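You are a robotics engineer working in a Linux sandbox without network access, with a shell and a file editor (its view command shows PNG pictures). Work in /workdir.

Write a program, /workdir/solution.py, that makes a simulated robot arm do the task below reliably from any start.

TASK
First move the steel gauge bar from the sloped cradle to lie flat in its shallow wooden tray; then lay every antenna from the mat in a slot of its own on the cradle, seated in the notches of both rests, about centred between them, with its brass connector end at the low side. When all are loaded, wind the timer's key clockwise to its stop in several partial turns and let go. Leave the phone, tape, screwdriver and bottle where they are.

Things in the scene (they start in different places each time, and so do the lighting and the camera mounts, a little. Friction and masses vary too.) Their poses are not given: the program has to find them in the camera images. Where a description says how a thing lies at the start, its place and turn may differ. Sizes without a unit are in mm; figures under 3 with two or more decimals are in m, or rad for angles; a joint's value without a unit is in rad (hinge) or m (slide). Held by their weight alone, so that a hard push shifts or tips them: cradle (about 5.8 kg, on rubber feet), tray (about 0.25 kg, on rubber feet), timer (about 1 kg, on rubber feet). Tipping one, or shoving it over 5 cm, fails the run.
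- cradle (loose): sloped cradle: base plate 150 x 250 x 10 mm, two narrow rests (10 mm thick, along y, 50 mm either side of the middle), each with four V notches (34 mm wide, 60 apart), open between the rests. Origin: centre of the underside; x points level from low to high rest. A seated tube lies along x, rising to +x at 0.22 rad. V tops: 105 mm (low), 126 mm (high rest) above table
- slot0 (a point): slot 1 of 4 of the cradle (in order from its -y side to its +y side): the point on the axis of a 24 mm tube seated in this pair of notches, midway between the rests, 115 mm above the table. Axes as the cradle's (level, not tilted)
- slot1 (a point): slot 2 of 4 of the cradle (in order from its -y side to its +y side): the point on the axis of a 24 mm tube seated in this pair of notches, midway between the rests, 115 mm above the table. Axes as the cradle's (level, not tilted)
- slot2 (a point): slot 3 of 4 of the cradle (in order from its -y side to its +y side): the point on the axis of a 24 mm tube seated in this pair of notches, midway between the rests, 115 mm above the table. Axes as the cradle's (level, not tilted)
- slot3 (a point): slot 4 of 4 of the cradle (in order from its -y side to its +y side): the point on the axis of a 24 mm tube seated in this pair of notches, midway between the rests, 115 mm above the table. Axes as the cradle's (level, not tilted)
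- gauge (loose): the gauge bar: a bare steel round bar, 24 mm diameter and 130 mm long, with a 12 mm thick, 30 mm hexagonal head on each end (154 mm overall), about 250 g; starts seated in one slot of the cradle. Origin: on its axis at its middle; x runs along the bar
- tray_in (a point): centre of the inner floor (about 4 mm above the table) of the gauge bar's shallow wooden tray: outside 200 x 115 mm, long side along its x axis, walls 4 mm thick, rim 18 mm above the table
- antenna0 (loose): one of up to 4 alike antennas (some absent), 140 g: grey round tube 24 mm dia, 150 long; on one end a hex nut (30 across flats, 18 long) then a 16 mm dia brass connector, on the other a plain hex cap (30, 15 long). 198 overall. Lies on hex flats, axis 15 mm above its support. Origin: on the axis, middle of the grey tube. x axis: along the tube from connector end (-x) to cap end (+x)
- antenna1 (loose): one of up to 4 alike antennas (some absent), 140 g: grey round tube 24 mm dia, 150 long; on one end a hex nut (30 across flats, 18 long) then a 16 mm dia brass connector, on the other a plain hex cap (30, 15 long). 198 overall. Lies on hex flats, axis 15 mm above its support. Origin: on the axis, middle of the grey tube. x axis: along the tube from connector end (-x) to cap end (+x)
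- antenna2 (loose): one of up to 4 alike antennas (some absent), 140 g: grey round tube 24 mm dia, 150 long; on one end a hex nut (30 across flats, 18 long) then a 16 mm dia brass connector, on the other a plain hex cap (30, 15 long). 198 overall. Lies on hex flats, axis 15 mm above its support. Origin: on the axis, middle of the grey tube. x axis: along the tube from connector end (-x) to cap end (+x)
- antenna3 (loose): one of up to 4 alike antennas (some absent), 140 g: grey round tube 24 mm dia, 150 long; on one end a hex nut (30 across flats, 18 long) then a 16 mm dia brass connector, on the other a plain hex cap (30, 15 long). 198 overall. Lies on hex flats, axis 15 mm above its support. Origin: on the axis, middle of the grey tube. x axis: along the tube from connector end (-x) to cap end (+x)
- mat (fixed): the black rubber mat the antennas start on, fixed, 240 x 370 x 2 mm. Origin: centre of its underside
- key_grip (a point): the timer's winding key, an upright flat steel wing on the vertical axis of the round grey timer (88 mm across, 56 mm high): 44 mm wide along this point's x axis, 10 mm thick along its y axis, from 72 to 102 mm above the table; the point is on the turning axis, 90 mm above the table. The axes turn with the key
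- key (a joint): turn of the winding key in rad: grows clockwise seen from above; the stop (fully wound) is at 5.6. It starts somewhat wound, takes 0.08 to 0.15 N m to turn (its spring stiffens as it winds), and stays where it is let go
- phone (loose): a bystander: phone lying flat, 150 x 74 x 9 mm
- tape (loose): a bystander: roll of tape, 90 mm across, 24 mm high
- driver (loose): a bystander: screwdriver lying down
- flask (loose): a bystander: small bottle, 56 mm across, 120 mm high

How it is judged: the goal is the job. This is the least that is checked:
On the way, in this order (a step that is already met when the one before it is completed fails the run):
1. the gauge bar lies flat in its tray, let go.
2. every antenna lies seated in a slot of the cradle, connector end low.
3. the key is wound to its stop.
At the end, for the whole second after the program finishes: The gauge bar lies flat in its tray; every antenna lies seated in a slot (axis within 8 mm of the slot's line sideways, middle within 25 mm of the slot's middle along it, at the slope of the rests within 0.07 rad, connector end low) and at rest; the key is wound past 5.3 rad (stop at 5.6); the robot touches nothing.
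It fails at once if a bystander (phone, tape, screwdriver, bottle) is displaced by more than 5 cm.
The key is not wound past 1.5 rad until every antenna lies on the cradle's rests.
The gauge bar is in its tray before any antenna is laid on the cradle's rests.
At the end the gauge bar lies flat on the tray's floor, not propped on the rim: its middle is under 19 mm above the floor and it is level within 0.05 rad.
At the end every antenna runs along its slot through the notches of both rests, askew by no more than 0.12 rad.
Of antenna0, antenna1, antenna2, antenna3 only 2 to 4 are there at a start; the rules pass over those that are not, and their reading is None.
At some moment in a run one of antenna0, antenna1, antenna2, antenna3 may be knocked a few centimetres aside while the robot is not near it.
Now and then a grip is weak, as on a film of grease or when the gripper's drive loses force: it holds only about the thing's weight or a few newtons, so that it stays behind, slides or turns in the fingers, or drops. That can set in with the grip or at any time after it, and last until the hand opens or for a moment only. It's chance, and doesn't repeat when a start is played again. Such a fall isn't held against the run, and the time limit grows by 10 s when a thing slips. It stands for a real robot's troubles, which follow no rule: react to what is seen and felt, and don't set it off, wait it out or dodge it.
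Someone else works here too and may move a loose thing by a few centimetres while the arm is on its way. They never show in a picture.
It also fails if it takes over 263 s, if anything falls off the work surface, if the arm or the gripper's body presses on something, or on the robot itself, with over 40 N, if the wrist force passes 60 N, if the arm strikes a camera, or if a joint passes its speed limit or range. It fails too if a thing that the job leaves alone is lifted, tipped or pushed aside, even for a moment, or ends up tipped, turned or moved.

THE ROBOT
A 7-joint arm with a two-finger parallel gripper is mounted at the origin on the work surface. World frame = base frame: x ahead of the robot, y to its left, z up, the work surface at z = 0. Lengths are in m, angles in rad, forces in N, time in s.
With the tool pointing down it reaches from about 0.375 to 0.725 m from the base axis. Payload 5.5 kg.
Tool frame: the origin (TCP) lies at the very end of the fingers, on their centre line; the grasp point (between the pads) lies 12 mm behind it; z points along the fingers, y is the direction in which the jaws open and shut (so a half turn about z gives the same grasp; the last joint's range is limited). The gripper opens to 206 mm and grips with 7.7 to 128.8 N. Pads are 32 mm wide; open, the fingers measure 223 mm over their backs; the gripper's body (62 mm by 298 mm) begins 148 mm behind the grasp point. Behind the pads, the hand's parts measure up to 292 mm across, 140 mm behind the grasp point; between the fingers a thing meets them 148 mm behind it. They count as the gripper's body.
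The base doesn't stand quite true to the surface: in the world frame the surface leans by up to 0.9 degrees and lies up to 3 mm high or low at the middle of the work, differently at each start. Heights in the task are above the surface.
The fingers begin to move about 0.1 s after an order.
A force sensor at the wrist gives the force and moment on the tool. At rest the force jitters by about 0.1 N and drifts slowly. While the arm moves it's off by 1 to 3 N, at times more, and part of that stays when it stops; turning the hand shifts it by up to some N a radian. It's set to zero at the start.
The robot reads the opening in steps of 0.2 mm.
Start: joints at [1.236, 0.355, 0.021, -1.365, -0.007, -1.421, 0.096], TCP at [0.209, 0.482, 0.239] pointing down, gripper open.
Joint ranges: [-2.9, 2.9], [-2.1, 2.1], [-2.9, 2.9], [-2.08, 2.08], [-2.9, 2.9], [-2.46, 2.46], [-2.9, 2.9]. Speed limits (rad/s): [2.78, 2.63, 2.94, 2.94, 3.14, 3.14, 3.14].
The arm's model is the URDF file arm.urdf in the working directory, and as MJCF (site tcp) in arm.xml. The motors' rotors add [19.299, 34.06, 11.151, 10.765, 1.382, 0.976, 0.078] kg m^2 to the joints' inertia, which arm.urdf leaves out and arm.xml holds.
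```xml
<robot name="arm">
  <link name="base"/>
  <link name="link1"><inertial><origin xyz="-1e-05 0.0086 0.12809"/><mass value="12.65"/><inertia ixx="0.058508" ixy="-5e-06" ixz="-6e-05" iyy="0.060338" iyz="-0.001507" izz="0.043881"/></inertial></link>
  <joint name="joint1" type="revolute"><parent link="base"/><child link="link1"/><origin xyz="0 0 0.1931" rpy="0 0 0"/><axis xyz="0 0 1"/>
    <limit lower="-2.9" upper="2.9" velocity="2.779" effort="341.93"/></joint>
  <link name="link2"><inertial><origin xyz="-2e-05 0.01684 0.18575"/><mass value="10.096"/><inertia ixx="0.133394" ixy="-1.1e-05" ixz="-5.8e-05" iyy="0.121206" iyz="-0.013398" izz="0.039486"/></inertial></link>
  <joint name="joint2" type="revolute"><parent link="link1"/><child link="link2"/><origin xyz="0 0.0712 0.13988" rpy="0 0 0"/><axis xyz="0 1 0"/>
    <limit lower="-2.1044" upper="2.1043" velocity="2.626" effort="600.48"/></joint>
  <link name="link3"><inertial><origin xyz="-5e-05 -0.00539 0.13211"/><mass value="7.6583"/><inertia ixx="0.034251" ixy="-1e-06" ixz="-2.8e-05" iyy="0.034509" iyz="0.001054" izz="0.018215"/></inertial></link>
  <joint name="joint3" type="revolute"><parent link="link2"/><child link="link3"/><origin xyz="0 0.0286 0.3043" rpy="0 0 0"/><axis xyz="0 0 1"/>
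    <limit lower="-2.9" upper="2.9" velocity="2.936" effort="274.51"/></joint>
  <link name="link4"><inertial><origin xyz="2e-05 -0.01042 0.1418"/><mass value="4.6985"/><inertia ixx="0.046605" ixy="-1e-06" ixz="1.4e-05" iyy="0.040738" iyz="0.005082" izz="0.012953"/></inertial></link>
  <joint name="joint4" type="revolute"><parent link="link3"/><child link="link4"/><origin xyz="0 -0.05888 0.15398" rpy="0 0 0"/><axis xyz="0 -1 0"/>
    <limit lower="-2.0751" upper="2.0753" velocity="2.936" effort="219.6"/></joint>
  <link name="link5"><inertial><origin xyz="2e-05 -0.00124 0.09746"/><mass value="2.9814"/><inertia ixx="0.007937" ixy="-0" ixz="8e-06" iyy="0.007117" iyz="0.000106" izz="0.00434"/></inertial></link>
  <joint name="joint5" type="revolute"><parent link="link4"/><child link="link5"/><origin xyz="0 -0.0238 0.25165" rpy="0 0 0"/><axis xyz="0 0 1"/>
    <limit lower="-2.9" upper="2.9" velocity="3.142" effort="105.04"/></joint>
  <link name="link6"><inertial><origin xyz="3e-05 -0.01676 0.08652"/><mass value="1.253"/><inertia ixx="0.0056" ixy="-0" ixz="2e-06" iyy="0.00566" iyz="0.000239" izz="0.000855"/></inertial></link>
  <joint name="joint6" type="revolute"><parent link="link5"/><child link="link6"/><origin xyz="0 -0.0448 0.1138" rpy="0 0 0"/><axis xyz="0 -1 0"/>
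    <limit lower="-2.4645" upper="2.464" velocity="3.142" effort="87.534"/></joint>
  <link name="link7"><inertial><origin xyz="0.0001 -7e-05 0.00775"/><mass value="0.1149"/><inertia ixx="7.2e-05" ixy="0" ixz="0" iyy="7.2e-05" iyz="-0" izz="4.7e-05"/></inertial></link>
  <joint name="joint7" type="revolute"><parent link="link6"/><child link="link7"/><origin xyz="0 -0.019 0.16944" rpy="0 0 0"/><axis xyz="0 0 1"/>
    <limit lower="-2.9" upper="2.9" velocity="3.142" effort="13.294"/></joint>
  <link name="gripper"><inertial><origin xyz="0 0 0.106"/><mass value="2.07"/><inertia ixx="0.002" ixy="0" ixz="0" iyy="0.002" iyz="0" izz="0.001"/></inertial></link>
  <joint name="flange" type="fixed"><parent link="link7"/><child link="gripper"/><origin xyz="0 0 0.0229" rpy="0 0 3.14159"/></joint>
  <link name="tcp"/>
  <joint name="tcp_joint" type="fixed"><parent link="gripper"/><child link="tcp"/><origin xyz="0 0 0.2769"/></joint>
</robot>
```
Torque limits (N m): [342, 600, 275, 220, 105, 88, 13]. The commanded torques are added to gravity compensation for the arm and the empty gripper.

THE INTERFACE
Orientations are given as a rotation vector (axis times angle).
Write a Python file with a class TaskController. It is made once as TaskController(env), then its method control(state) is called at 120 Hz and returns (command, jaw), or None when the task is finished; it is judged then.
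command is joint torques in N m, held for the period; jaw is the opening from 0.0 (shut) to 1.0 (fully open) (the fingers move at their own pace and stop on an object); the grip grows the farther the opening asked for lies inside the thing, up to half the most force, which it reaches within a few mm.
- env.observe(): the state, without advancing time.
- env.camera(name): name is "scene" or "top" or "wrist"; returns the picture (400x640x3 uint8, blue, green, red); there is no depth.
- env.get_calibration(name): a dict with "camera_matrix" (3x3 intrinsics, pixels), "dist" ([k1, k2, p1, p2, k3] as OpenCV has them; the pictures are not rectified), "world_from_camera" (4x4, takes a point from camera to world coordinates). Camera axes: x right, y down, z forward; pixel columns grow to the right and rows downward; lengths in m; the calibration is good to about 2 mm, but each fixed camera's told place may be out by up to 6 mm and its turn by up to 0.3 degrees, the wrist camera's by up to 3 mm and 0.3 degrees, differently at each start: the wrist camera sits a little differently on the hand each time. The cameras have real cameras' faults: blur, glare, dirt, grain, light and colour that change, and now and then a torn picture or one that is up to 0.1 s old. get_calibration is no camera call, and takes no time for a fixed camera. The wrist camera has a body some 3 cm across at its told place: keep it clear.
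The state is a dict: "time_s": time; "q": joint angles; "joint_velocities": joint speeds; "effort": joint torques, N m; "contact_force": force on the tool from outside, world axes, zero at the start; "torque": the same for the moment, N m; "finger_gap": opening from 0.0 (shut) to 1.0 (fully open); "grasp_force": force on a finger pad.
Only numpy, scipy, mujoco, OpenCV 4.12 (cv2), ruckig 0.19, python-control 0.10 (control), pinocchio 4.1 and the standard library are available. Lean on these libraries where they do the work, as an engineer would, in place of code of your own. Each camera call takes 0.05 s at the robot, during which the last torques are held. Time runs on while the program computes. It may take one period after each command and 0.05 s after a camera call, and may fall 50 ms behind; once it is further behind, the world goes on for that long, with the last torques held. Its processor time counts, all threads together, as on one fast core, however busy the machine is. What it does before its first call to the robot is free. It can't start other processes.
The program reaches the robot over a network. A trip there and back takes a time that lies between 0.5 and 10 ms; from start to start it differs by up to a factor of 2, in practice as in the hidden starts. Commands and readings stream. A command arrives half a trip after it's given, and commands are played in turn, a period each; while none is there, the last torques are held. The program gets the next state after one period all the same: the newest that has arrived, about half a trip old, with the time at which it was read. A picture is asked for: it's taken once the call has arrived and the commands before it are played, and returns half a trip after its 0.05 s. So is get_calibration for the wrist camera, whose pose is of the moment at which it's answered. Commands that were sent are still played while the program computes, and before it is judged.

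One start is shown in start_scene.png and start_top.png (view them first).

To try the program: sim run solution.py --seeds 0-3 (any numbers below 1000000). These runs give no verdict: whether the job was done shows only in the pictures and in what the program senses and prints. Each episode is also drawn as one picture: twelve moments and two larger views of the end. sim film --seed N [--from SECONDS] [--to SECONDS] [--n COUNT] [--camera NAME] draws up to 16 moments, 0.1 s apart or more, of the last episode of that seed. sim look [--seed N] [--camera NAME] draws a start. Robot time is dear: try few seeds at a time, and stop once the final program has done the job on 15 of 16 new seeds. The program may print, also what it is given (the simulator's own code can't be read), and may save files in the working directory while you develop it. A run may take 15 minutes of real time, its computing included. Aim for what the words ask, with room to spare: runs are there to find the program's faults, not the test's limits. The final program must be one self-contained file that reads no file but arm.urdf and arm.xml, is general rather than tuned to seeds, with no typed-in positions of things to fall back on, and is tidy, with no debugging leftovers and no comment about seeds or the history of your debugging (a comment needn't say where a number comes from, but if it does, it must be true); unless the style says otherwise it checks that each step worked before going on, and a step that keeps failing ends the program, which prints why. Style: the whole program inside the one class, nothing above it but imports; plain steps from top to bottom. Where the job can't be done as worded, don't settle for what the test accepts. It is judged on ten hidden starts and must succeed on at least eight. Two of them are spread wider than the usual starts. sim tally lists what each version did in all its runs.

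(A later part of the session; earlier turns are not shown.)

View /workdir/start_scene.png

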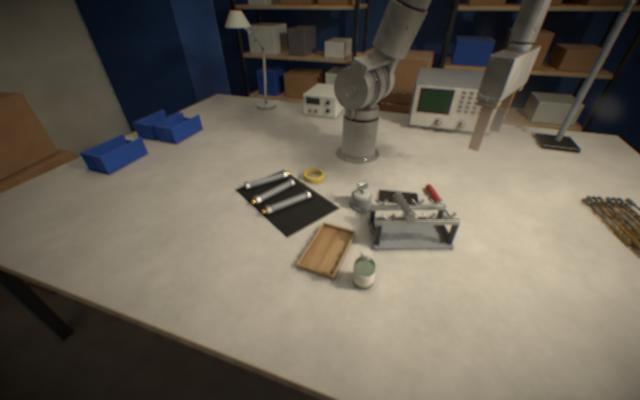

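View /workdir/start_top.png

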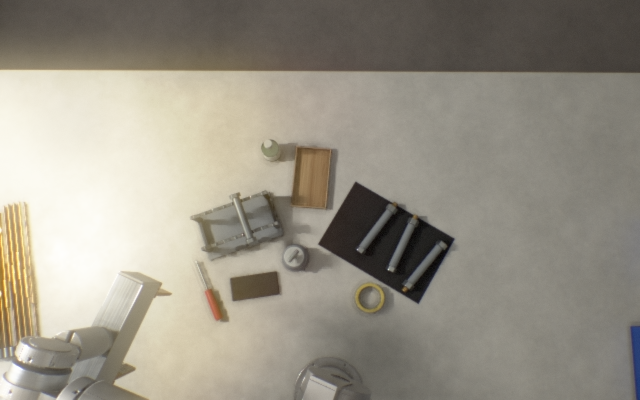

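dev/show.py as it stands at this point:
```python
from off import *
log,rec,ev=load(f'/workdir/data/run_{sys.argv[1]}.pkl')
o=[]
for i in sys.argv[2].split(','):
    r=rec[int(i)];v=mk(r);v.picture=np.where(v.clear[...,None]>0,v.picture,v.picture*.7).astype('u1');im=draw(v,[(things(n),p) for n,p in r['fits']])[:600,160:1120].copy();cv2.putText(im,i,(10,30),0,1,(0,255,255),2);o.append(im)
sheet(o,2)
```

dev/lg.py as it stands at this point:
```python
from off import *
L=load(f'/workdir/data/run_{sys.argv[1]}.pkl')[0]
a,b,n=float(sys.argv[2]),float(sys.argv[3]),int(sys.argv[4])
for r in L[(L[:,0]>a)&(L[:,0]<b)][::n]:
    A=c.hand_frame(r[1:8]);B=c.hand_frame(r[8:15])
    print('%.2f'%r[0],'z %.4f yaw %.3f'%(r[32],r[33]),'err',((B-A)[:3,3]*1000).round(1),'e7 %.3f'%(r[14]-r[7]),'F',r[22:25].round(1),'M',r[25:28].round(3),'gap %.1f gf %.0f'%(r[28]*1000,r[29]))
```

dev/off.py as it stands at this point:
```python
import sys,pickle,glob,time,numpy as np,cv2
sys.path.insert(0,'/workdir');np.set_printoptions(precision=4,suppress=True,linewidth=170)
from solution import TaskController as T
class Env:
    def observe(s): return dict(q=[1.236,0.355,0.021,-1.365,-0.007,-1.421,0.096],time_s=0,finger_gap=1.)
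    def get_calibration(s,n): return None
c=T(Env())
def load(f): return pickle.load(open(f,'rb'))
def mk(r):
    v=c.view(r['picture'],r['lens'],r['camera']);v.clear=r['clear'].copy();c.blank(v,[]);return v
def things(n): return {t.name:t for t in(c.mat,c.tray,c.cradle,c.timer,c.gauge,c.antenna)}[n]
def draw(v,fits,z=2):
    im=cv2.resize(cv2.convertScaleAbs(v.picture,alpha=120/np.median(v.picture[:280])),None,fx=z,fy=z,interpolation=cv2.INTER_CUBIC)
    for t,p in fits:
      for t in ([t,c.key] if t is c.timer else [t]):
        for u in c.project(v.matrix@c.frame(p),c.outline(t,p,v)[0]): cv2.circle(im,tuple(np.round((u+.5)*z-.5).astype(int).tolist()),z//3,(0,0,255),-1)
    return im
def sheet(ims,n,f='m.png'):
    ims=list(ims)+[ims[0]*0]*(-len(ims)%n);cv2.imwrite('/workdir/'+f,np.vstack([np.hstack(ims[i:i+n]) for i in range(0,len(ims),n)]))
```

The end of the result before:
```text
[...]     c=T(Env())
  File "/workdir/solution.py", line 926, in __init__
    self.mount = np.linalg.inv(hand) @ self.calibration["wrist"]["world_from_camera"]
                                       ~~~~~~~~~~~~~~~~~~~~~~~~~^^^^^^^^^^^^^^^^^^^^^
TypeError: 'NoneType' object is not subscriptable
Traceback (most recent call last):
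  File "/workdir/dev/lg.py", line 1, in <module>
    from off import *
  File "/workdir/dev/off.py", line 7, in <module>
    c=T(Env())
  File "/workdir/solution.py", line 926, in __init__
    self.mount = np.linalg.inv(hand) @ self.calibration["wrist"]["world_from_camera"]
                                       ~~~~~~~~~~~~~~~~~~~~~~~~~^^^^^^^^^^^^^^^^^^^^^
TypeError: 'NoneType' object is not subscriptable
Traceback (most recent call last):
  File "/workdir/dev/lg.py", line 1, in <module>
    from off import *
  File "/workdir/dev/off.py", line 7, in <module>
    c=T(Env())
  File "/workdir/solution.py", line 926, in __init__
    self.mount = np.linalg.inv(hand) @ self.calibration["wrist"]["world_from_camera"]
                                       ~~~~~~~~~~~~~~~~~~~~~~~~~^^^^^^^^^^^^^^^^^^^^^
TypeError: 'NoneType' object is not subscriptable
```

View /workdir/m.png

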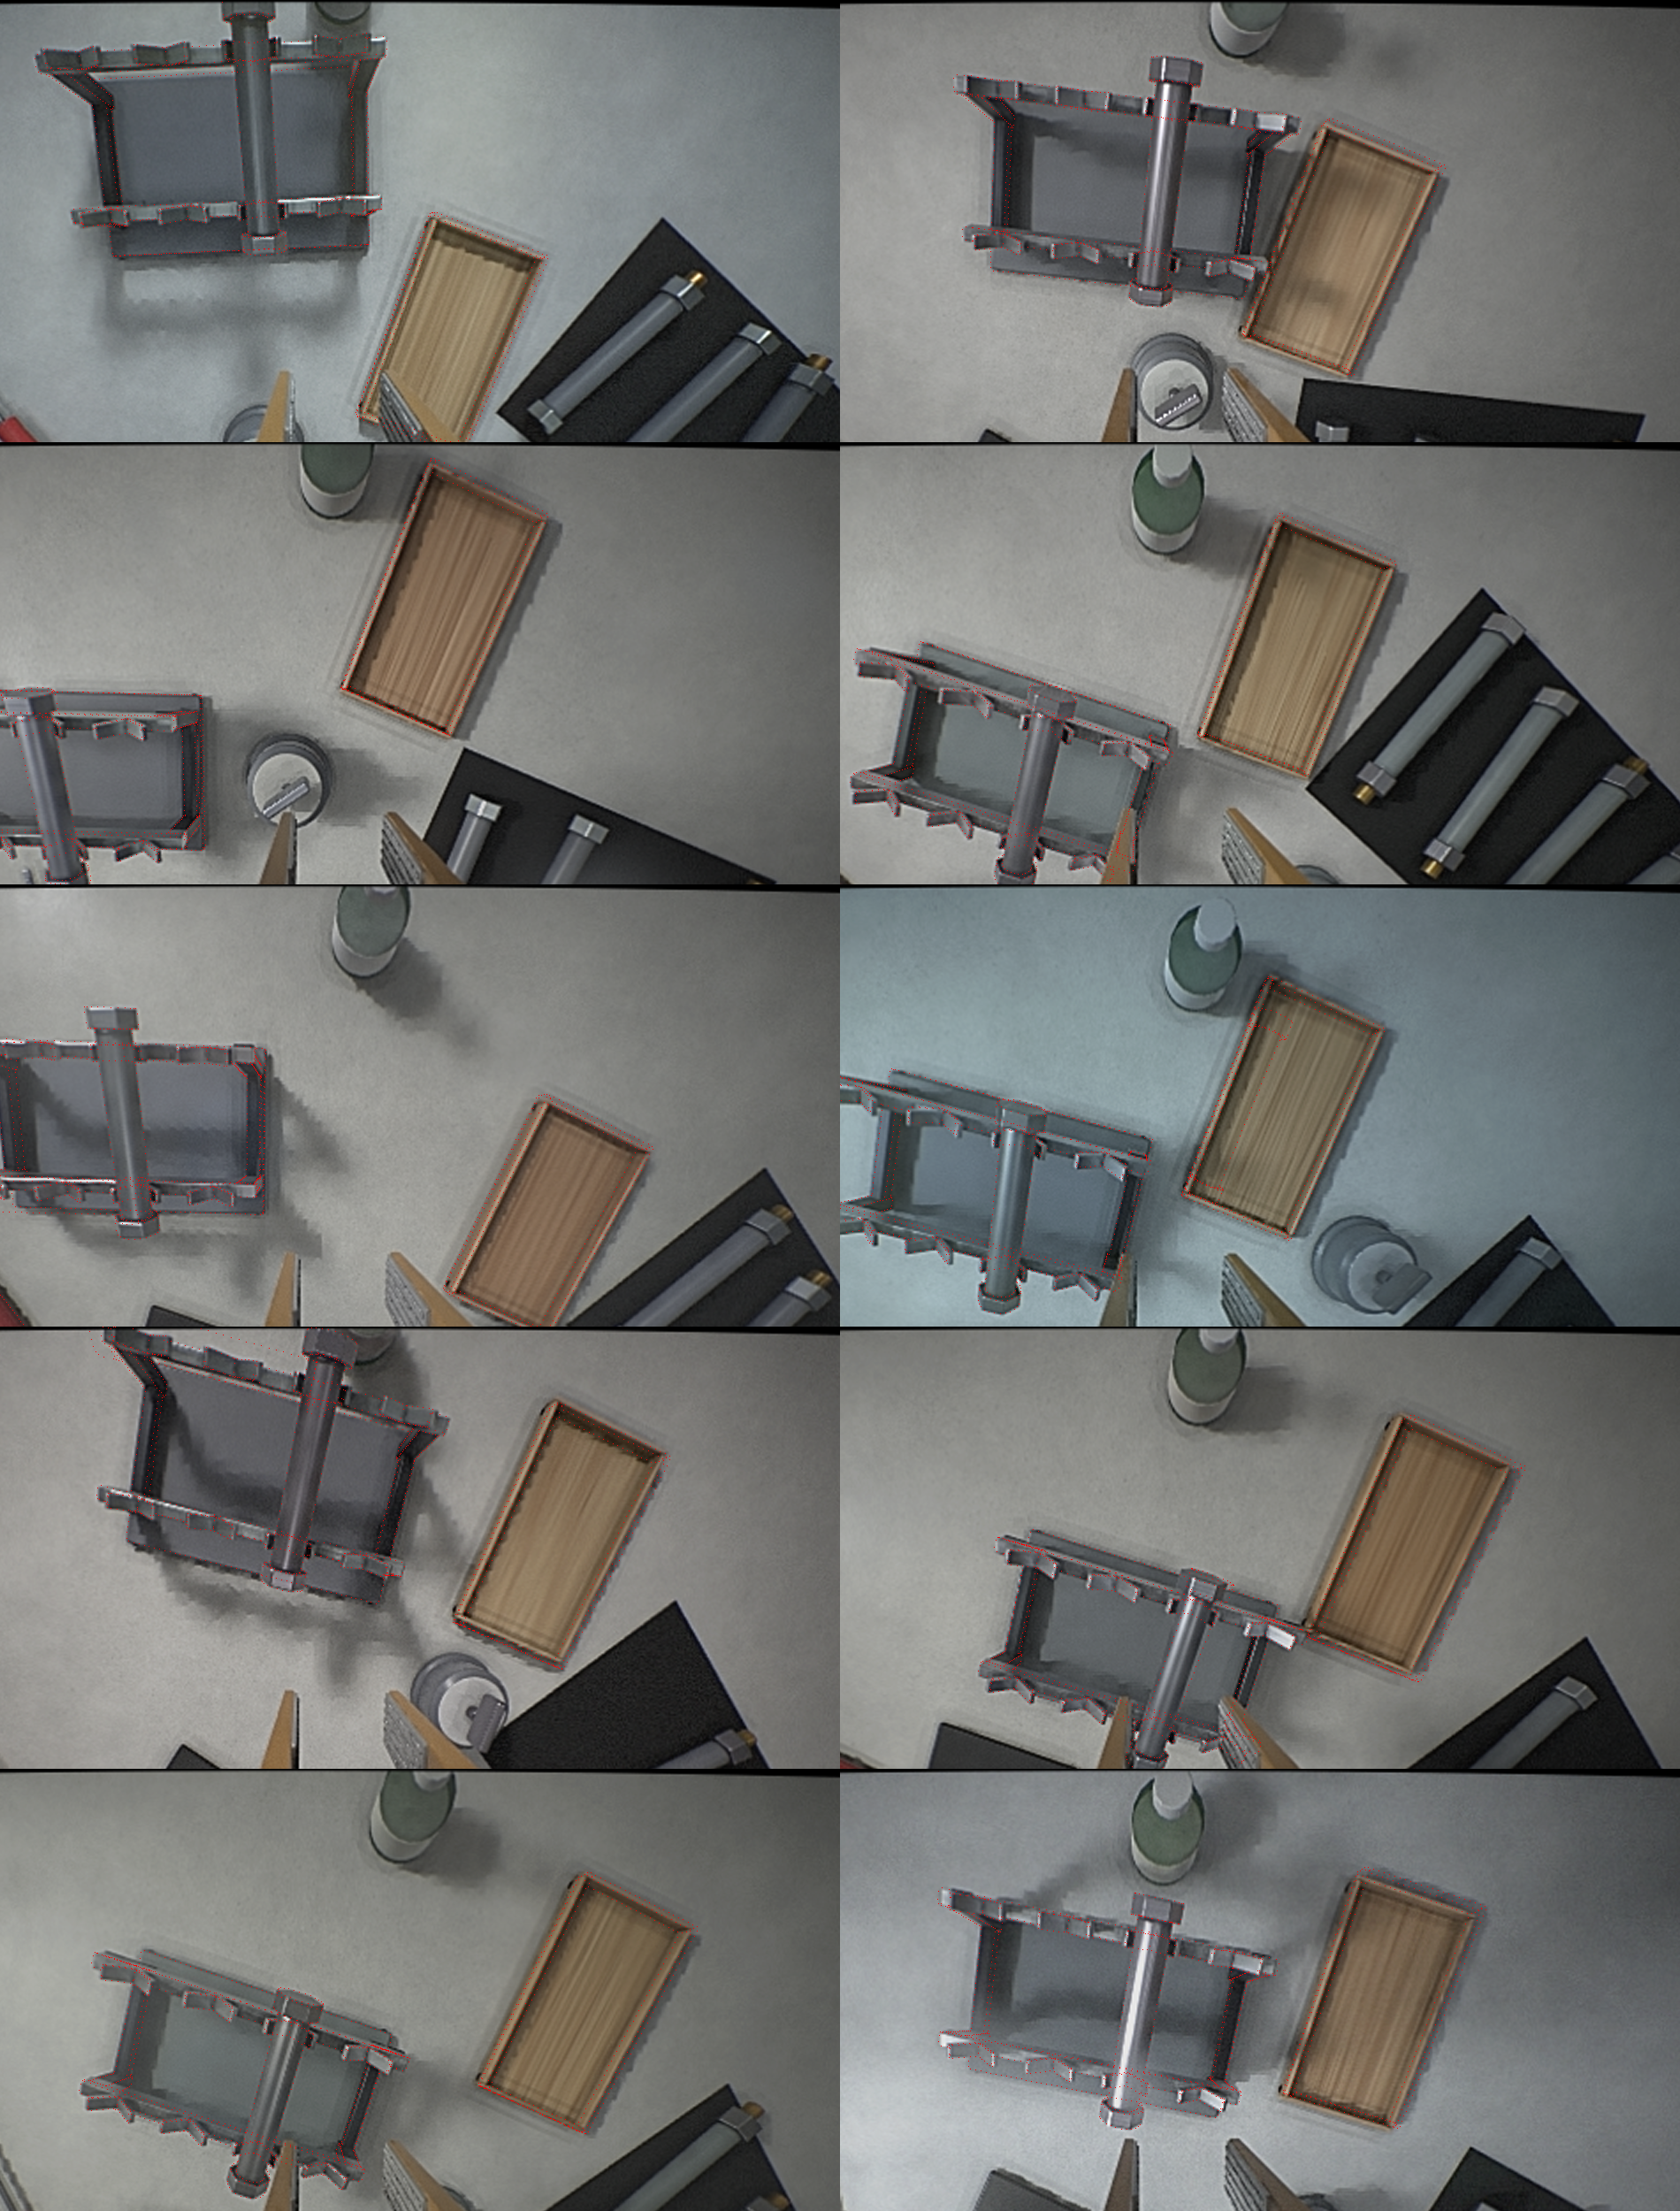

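```bash
cd /workdir; sed -i 's/def get_calibration(s,n): return None/def get_calibration(s,n): return dict(world_from_camera=np.eye(4))/' dev/off.py; python dev/show.py 03b6e87f 7,10,14,39; python dev/lg.py 03b6e87f 22.9 24 4;python dev/lg.py 03b6e87f 35.2 39 14; python dev/lg.py 03b6e87f 42 44.3 8; grep "   bar" data/run_03b6e87f.txt | awk '$1==31.2||$1==27.3||$1==90.2||$1==12.0'
```

View /workdir/m.png

```text
22.91 z 0.0185 yaw 0.007 err [ 0.   0.2 -0. ] e7 -0.000 F [-1.   0.1 -1.9] M [0.003 0.006 0.003] gap 23.3 gf 64
22.94 z 0.0178 yaw 0.007 err [ 0.   0.2 -0. ] e7 -0.000 F [-1.1  0.3 -1.7] M [ 0.018  0.022 -0.005] gap 23.3 gf 64
22.98 z 0.0172 yaw 0.007 err [ 0.   0.2 -0. ] e7 -0.000 F [-1.2 -0.1 -2. ] M [ 0.011  0.03  -0.002] gap 23.3 gf 64
23.01 z 0.0165 yaw 0.007 err [-0.   0.1 -0. ] e7 -0.000 F [-1.   0.  -1.5] M [ 0.005  0.008 -0.008] gap 23.3 gf 64
23.04 z 0.0158 yaw 0.007 err [ 0.   0.1 -0. ] e7 -0.000 F [-1.4  0.  -2.2] M [ 0.006  0.024 -0.002] gap 23.3 gf 64
23.07 z 0.0152 yaw 0.007 err [ 0.   0.2 -0.1] e7 -0.000 F [-1.4  0.4 -2. ] M [ 0.008  0.035 -0.006] gap 23.3 gf 64
23.11 z 0.0145 yaw 0.007 err [0.1 0.2 0. ] e7 -0.000 F [-1.3  0.2 -2.1] M [ 0.007  0.006 -0.004] gap 23.3 gf 64
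23.14 z 0.0138 yaw 0.007 err [ 0.   0.2 -0. ] e7 -0.000 F [-1.2  0.  -1.9] M [ 0.     0.004 -0.002] gap 23.3 gf 64
23.18 z 0.0132 yaw 0.007 err [-0.   0.2 -0. ] e7 -0.000 F [-1.  -0.  -1.9] M [ 0.006  0.024 -0.003] gap 23.3 gf 64
23.21 z 0.0125 yaw 0.007 err [ 0.   0.2 -0. ] e7 -0.000 F [-0.5  0.6  7.4] M [ 0.113  0.129 -0.01 ] gap 23.3 gf 64
23.24 z 0.0125 yaw 0.007 err [ 0.1  0.1 -0.1] e7 -0.000 F [-5.8  2.  20.8] M [0.619 1.661 0.001] gap 23.3 gf 64
23.27 z 0.0125 yaw 0.007 err [0.5 0.1 0.2] e7 -0.000 F [ 4.2 -0.4  3.3] M [-0.056 -0.62  -0.   ] gap 23.3 gf 64
23.31 z 0.0125 yaw 0.007 err [0.4 0.1 0.2] e7 -0.000 F [ 0.1 -0.6  1.7] M [-0.034  0.116 -0.017] gap 23.3 gf 64
23.34 z 0.0125 yaw 0.007 err [0.4 0.1 0.2] e7 -0.000 F [-1.6  0.1  0.5] M [ 0.024  0.179 -0.006] gap 23.3 gf 64
23.38 z 0.0125 yaw 0.007 err [0.4 0.1 0.2] e7 -0.000 F [-1.  -0.   0.1] M [ 0.034 -0.024 -0.004] gap 25.1 gf 0
23.41 z 0.0125 yaw 0.007 err [0.4 0.1 0.2] e7 -0.000 F [-1.1 -0.   0.3] M [ 0.036  0.001 -0.005] gap 30.4 gf 0
23.44 z 0.0125 yaw 0.007 err [0.4 0.1 0.2] e7 -0.000 F [-1.2 -0.2 -0.1] M [ 0.008  0.014 -0.011] gap 36.6 gf 0
23.48 z 0.0125 yaw 0.007 err [0.4 0.1 0.2] e7 -0.000 F [-1.3 -0.1 -0.1] M [ 0.01   0.021 -0.008] gap 40.3 gf 0
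23.51 z 0.0125 yaw 0.007 err [0.4 0.1 0.2] e7 -0.000 F [-1.2 -0.   0.2] M [ 0.014  0.022 -0.01 ] gap 42.2 gf 0
23.54 z 0.0125 yaw 0.007 err [0.4 0.1 0.2] e7 -0.000 F [-1.3 -0.   0.3] M [ 0.008  0.016 -0.01 ] gap 43.1 gf 0
23.57 z 0.0125 yaw 0.007 err [0.4 0.1 0.2] e7 -0.000 F [-1.  -0.1  0.2] M [ 0.01   0.015 -0.012] gap 43.5 gf 0
23.61 z 0.0125 yaw 0.007 err [0.4 0.1 0.2] e7 -0.000 F [-1.2 -0.1  0. ] M [ 0.004  0.011 -0.005] gap 43.8 gf 0
23.64 z 0.0125 yaw 0.007 err [0.4 0.1 0.2] e7 -0.000 F [-1.3 -0.1  0.2] M [ 0.004  0.016 -0.009] gap 43.8 gf 0
23.68 z 0.0125 yaw 0.007 err [0.4 0.1 0.2] e7 -0.000 F [-1.4 -0.1  0.2] M [ 0.007  0.011 -0.003] gap 44.0 gf 0
23.71 z 0.0125 yaw 0.007 err [0.3 0.1 0.2] e7 -0.000 F [-1.  -0.1  0.1] M [ 0.005  0.012 -0.006] gap 44.0 gf 0
23.74 z 0.0125 yaw 0.007 err [0.4 0.1 0.2] e7 -0.000 F [-1.2 -0.1  0. ] M [ 0.008  0.015 -0.012] gap 44.0 gf 0
23.77 z 0.0125 yaw 0.007 err [0.4 0.1 0.2] e7 -0.000 F [-1.2  0.1  0.2] M [ 0.004  0.015 -0.007] gap 44.0 gf 0
23.81 z 0.0125 yaw 0.007 err [0.4 0.1 0.2] e7 -0.000 F [-1.2 -0.1  0.2] M [ 0.005  0.018 -0.009] gap 44.0 gf 0
23.84 z 0.0125 yaw 0.007 err [0.4 0.1 0.2] e7 -0.000 F [-1.3 -0.2  0. ] M [ 0.009  0.01  -0.006] gap 44.0 gf 0
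23.88 z 0.0126 yaw 0.007 err [0.4 0.1 0.1] e7 -0.000 F [-1.1  0.1  0.3] M [ 0.004  0.017 -0.009] gap 44.0 gf 0
23.91 z 0.0130 yaw 0.007 err [ 0.1  0.1 -0.3] e7 -0.000 F [-0.9  0.2 -1.2] M [ 0.039 -0.031 -0.006] gap 44.0 gf 0
23.94 z 0.0142 yaw 0.007 err [-0.4 -0.1 -0.7] e7 -0.000 F [-1.  -0.1 -2.2] M [-0.001  0.04  -0.005] gap 44.0 gf 0
23.98 z 0.0163 yaw 0.007 err [-0.6 -0.1 -0.8] e7 -0.000 F [-0.8  0.2 -2.4] M [-0.008  0.029 -0.007] gap 44.0 gf 0
35.38 z 0.0607 yaw 2.694 err [0.4 0.1 0.1] e7 -0.000 F [0.2 1.6 0.1] M [-0.006 -0.056 -0.022] gap 50.0 gf 0
35.50 z 0.0599 yaw 2.694 err [0.  0.2 0.4] e7 -0.001 F [0.5 0.9 2.2] M [-0.023 -0.032 -0.034] gap 50.0 gf 0
35.62 z 0.0516 yaw 2.692 err [-0.4  0.3 -0.1] e7 -0.000 F [0.2 1.2 0.7] M [-0.031 -0.043 -0.02 ] gap 50.0 gf 0
35.73 z 0.0399 yaw 2.690 err [-0.3  0.1 -0.1] e7 -0.000 F [ 0.3  1.4 -1.4] M [-0.006 -0.055 -0.024] gap 50.0 gf 0
35.85 z 0.0358 yaw 2.690 err [0.1 0.1 0.2] e7 -0.000 F [ 0.5  1.5 -0.4] M [-0.047 -0.078 -0.022] gap 50.0 gf 0
35.97 z 0.0357 yaw 2.690 err [0.2 0.1 0.3] e7 -0.000 F [0.2 1.4 0.1] M [-0.02  -0.06  -0.026] gap 50.0 gf 0
36.08 z 0.0331 yaw 2.690 err [ 0.1  0.2 -0.2] e7 0.000 F [ 0.2  1.5 -0.5] M [-0.007 -0.049 -0.025] gap 50.0 gf 0
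36.20 z 0.0290 yaw 2.690 err [ 0.   0.2 -0.1] e7 0.000 F [-0.1  1.6  0.1] M [-0.003 -0.064 -0.026] gap 50.0 gf 0
36.32 z 0.0249 yaw 2.690 err [-0.   0.1 -0. ] e7 0.000 F [ 0.4  1.4 -0.1] M [-0.018 -0.056 -0.018] gap 50.0 gf 0
36.43 z 0.0208 yaw 2.690 err [ 0.   0.1 -0. ] e7 0.000 F [0.4 1.2 0.1] M [-0.006 -0.064 -0.026] gap 50.0 gf 0
36.55 z 0.0167 yaw 2.690 err [0.1 0.1 0. ] e7 -0.000 F [0.3 1.8 0.1] M [-0.018 -0.072 -0.031] gap 50.0 gf 0
36.67 z 0.0127 yaw 2.690 err [-0.   0.1 -0. ] e7 0.000 F [0.4 1.4 0.5] M [-0.027 -0.062 -0.024] gap 50.0 gf 0
36.78 z 0.0086 yaw 2.690 err [ 0.   0.1 -0. ] e7 -0.000 F [ 0.6  1.7 -0.1] M [ 0.001 -0.079 -0.023] gap 50.0 gf 0
36.90 z 0.0058 yaw 2.690 err [-0.   0.1 -0.1] e7 -0.000 F [-0.1  1.6 -0.7] M [ 0.006 -0.037 -0.017] gap 50.0 gf 0
37.02 z 0.0057 yaw 2.690 err [ 0.   0.1 -0. ] e7 0.000 F [0.4 1.4 0.3] M [-0.013 -0.067 -0.015] gap 50.0 gf 0
37.13 z 0.0057 yaw 2.690 err [ 0.   0.1 -0. ] e7 -0.000 F [0.2 1.8 0.1] M [ 0.008 -0.063 -0.025] gap 39.6 gf 0
37.25 z 0.0057 yaw 2.690 err [ 0.   0.1 -0. ] e7 -0.000 F [0.1 1.8 0.9] M [ 0.02  -0.014 -0.047] gap 23.3 gf 64
37.37 z 0.0057 yaw 2.690 err [ 0.   0.1 -0. ] e7 -0.000 F [0.1 1.8 0.9] M [ 0.009 -0.024 -0.05 ] gap 23.3 gf 64
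37.48 z 0.0058 yaw 2.690 err [-0.   0.1 -0.1] e7 0.000 F [0.2 1.5 0.7] M [ 0.01  -0.011 -0.045] gap 23.3 gf 64
37.60 z 0.0110 yaw 2.690 err [ 0.3 -0.5 -0.4] e7 0.001 F [ 0.6  2.4 -3.8] M [ 0.008 -0.057 -0.021] gap 23.3 gf 64
37.72 z 0.0290 yaw 2.690 err [ 0.2 -0.7 -0.2] e7 0.001 F [ 0.7  2.  -4.2] M [-0.064 -0.049 -0.023] gap 23.3 gf 64
37.83 z 0.0605 yaw 2.690 err [ 0.2 -0.4 -0.2] e7 0.000 F [ 0.4  1.  -2.9] M [-0.009 -0.071 -0.029] gap 23.3 gf 64
37.95 z 0.1023 yaw 2.690 err [ 0.3 -0.3 -0. ] e7 0.000 F [-0.8  1.9 -0.6] M [-0.015 -0.072 -0.024] gap 23.3 gf 64
38.07 z 0.1428 yaw 2.690 err [ 0.2 -0.1 -0. ] e7 0.000 F [-0.9  2.3 -0.1] M [-0.013 -0.049 -0.019] gap 23.3 gf 64
38.18 z 0.1716 yaw 2.690 err [-0.1  0.1 -0.1] e7 -0.000 F [0.8 2.1 0.1] M [ 0.001 -0.054 -0.014] gap 23.3 gf 64
38.30 z 0.1868 yaw 2.690 err [-0.2  0.1  0.1] e7 -0.000 F [0.  1.5 1. ] M [ 0.003 -0.042 -0.027] gap 23.3 gf 64
38.42 z 0.1900 yaw 2.690 err [-0.4 -0.  -0.1] e7 0.000 F [-0.   1.2 -1.4] M [-0.061 -0.016 -0.024] gap 23.3 gf 64
38.53 z 0.1900 yaw 2.689 err [-0.4 -0.1 -0.1] e7 -0.000 F [ 0.3  1.4 -1.5] M [-0.028 -0.07  -0.024] gap 23.3 gf 64
38.65 z 0.1900 yaw 2.672 err [-0.1 -0.2  0.4] e7 -0.002 F [-0.3  0.2 -1.6] M [-0.244  0.048 -0.007] gap 23.3 gf 64
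38.77 z 0.1900 yaw 2.605 err [ 0.1 -0.   0.3] e7 -0.002 F [-0.2 -0.2 -0.2] M [-0.235 -0.022 -0.002] gap 23.3 gf 64
38.88 z 0.1900 yaw 2.484 err [ 0.1 -0.   0.1] e7 -0.001 F [ 0.1  0.4 -2.8] M [-0.18  -0.09  -0.008] gap 23.3 gf 64
42.01 z 0.1634 yaw 0.381 err [-0.5 -0.1 -0.2] e7 -0.000 F [-1.2 -0.   0.6] M [-0.182  0.508 -0.003] gap 23.3 gf 64
42.08 z 0.1533 yaw 0.381 err [-0.4 -0.4 -0.2] e7 0.000 F [-1.9 -1.2 -0.5] M [-0.243  0.563 -0.006] gap 23.3 gf 64
42.14 z 0.1424 yaw 0.381 err [-0.2 -0.4 -0.1] e7 0.000 F [-1.7 -0.3 -1.6] M [-0.218  0.565 -0.001] gap 23.3 gf 64
42.21 z 0.1331 yaw 0.381 err [-0.1 -0.2 -0.1] e7 0.000 F [-1.  -0.6 -3.1] M [-0.227  0.6   -0.006] gap 23.3 gf 64
42.27 z 0.1274 yaw 0.381 err [-0. -0.  0.] e7 -0.000 F [-0.4 -0.2 -3. ] M [-0.23   0.606 -0.006] gap 23.3 gf 64
42.34 z 0.1256 yaw 0.381 err [0.1 0.1 0.2] e7 -0.000 F [-0.8 -0.3 -1.9] M [-0.211  0.569 -0.004] gap 23.3 gf 64
42.41 z 0.1254 yaw 0.381 err [0.2 0.1 0.3] e7 -0.000 F [-1.1 -0.2 -1.4] M [-0.219  0.566 -0.   ] gap 23.3 gf 64
42.48 z 0.1254 yaw 0.381 err [0.2 0.1 0.3] e7 -0.000 F [-0.8 -0.2 -1.4] M [-0.215  0.56  -0.001] gap 23.3 gf 64
42.54 z 0.1246 yaw 0.381 err [0.1 0.1 0.2] e7 -0.000 F [-1.   0.2 -0.7] M [-0.202  0.54  -0.005] gap 23.3 gf 64
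42.61 z 0.1233 yaw 0.381 err [-0.1  0.  -0.3] e7 -0.001 F [-1.4 -0.5 -1.3] M [-0.222  0.579 -0.001] gap 23.3 gf 64
42.67 z 0.1219 yaw 0.381 err [-0.1  0.  -0.2] e7 -0.001 F [-1.2 -0.2 -1.3] M [-0.211  0.549  0.001] gap 23.3 gf 64
42.74 z 0.1206 yaw 0.381 err [-0.2  0.1 -0.2] e7 -0.001 F [-1.   0.  -1.2] M [-0.212  0.557 -0.003] gap 23.3 gf 64
42.81 z 0.1193 yaw 0.381 err [-0.1  0.1 -0.1] e7 -0.001 F [-0.6 -0.3 -1.4] M [-0.201  0.528  0.007] gap 23.3 gf 64
42.88 z 0.1179 yaw 0.381 err [-0.2  0.1 -0.1] e7 -0.001 F [-1.2 -0.4 -1.6] M [-0.219  0.576  0.002] gap 23.3 gf 64
42.94 z 0.1166 yaw 0.381 err [-0.2  0.2 -0.1] e7 -0.001 F [-1.1 -0.2 -1.4] M [-0.209  0.543 -0.   ] gap 23.3 gf 64
43.01 z 0.1153 yaw 0.381 err [-0.2  0.2 -0.1] e7 -0.000 F [-1.2 -0.3 -1.6] M [-0.183  0.575  0.007] gap 23.3 gf 64
43.08 z 0.1139 yaw 0.381 err [-0.1  0.  -0. ] e7 -0.000 F [-1.  -0.6 -1.3] M [-0.205  0.547 -0.004] gap 23.3 gf 64
43.14 z 0.1126 yaw 0.381 err [ 0. -0.  0.] e7 -0.000 F [-1.2 -0.3 -1.4] M [-0.232  0.567 -0.005] gap 23.3 gf 64
43.21 z 0.1113 yaw 0.381 err [-0. -0. -0.] e7 -0.000 F [-1.2  0.  -1.5] M [-0.208  0.564  0.009] gap 23.3 gf 64
43.27 z 0.1099 yaw 0.381 err [ 0. -0.  0.] e7 0.000 F [-1.1 -0.5 -1.4] M [-0.207  0.559  0.007] gap 23.3 gf 64
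43.34 z 0.1086 yaw 0.381 err [ 0.1 -0.1  0. ] e7 -0.000 F [-1.2 -0.1 -1.3] M [-0.207  0.547  0.002] gap 23.3 gf 64
43.41 z 0.1073 yaw 0.381 err [-0.  -0.1 -0. ] e7 0.000 F [-1.2 -0.4 -1.4] M [-0.21   0.551  0.   ] gap 23.3 gf 64
43.48 z 0.1059 yaw 0.381 err [ 0.  -0.1  0. ] e7 0.000 F [-1.  -0.1 -1. ] M [-0.212  0.544 -0.004] gap 23.3 gf 64
43.54 z 0.1046 yaw 0.381 err [-0. -0.  0.] e7 0.000 F [-1.5 -0.1 -1.5] M [-0.216  0.563  0.003] gap 23.3 gf 64
43.61 z 0.1039 yaw 0.381 err [ 0.2 -0.5 -0.2] e7 0.000 F [-1.2 -6.9 -4. ] M [-1.725  0.404 -0.361] gap 23.3 gf 64
43.67 z 0.1039 yaw 0.381 err [ 0.6 -0.2  0.2] e7 0.000 F [ 0.2 -1.4  0.7] M [-0.437  0.277 -0.094] gap 23.3 gf 64
43.74 z 0.1039 yaw 0.381 err [ 0.5 -0.2  0.1] e7 0.000 F [-1.4  0.8  0.1] M [-0.056  0.51   0.034] gap 25.0 gf 0
43.81 z 0.1039 yaw 0.381 err [ 0.5 -0.3  0.1] e7 0.000 F [-0.9 -0.3 -0.3] M [-0.179  0.482 -0.   ] gap 36.6 gf 0
43.88 z 0.1039 yaw 0.381 err [ 0.5 -0.3  0.1] e7 0.000 F [-1.1 -0.6  0. ] M [-0.196  0.472 -0.006] gap 42.2 gf 0
43.94 z 0.1039 yaw 0.381 err [ 0.5 -0.3  0.2] e7 0.000 F [-1.  -0.4  0.1] M [-0.194  0.47  -0.004] gap 43.5 gf 0
44.01 z 0.1039 yaw 0.381 err [ 0.5 -0.2  0.1] e7 0.000 F [-0.9 -0.5  0. ] M [-0.18   0.475 -0.001] gap 43.8 gf 0
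44.08 z 0.1039 yaw 0.381 err [ 0.5 -0.3  0.1] e7 0.000 F [-1.  -0.4 -0. ] M [-0.178  0.479 -0.008] gap 44.0 gf 0
44.14 z 0.1039 yaw 0.381 err [ 0.5 -0.3  0.1] e7 0.000 F [-0.9 -0.4 -0.1] M [-0.179  0.472 -0.009] gap 44.0 gf 0
44.21 z 0.1039 yaw 0.381 err [ 0.5 -0.2  0.1] e7 0.000 F [-1.  -0.1 -0. ] M [-0.177  0.477 -0.003] gap 44.0 gf 0
44.27 z 0.1045 yaw 0.381 err [ 0.3 -0.4 -0.3] e7 0.000 F [-1.5 -0.2 -2.4] M [-0.194  0.556 -0.001] gap 44.0 gf 0
  12.0    bar gauge bar [0.6637 0.1926 0.1125 0.3805 0.2148] 0.354
  12.0    bar gauge bar [0.6637 0.1926 0.1124 0.3793 0.2143] 0.353
  12.0    bar antenna [0.657  0.1896 0.1075 0.3855 0.2943] 0.225
  27.3    bar gauge bar [ 0.5754 -0.0274  0.0187  0.0051 -0.0122] 0.483
  27.3    bar gauge bar [ 0.6042 -0.1812  0.0162  2.695  -0.0059] 0.358
  27.3    bar gauge bar [ 0.5835 -0.0193  0.0786  0.038   0.2461] 0.233
  27.3    bar gauge bar [ 0.5723 -0.0225  0.057  -3.1624  0.2942] 0.252
  27.3    bar gauge bar [ 0.6013 -0.1422  0.0974  2.8494 -0.3538] 0.249
  27.3    bar gauge bar [ 0.5754 -0.0274  0.0186  3.1475  0.0134] 0.483
  27.3    bar gauge bar [ 0.6091 -0.2863  0.0155  2.756   0.0004] 0.401
  27.3    bar gauge bar [ 0.6009 -0.1799  0.0157  2.6884  0.0114] 0.37
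  27.3    bar gauge bar [ 0.5667 -0.0197  0.0744 -3.104   0.0882] 0.242
  27.3    bar gauge bar [ 0.6267 -0.1501  0.1061  2.8521 -0.3556] 0.229
  27.3    bar antenna [ 0.5678 -0.0308 -0.0016  3.1606 -0.0512] 0.43
  27.3    bar antenna [ 0.5978 -0.282   0.0152  5.8901 -0.0076] 0.602
  27.3    bar antenna [ 0.6106 -0.1847  0.0151  2.6921  0.0106] 0.575
  27.3    bar antenna [ 0.6144 -0.147   0.0907  2.8384 -0.2917] 0.224
  31.2    bar antenna [ 0.523  -0.4499  0.018   5.887   0.0063] 0.628
  31.2    bar antenna [ 0.6104 -0.1849  0.0167  2.694   0.0229] 0.634
  31.2    bar antenna [ 0.575  -0.3696  0.0175  2.9829  0.0286] 0.583
  31.2    bar antenna [ 0.5977 -0.2819  0.0167  5.8877 -0.0074] 0.616
  31.2    bar antenna [ 0.5714 -0.2928 -0.0032  2.7476  0.0186] 0.255
  31.2    bar antenna [ 0.6034 -0.2032  0.022   5.7534  0.1629] 0.235
  31.2    bar gauge bar [ 0.601  -0.1804  0.0173  2.6981  0.0279] 0.396
  31.2    bar gauge bar [ 0.533  -0.4539  0.018   5.8818 -0.0135] 0.393
  31.2    bar gauge bar [ 0.6094 -0.2868  0.0167  5.8879 -0.0216] 0.387
  31.2    bar gauge bar [ 0.5648 -0.3681  0.0177  2.9829  0.0139] 0.368
  31.2    bar gauge bar [ 0.5804 -0.2966 -0.0028  2.7471  0.0221] 0.221
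  90.2    bar antenna [ 0.5905 -0.0366 -0.0036  0.2178  0.2769] 0.367
  90.2    bar antenna [ 0.5694 -0.0301  0.0091  3.1902 -0.1304] 0.34
```

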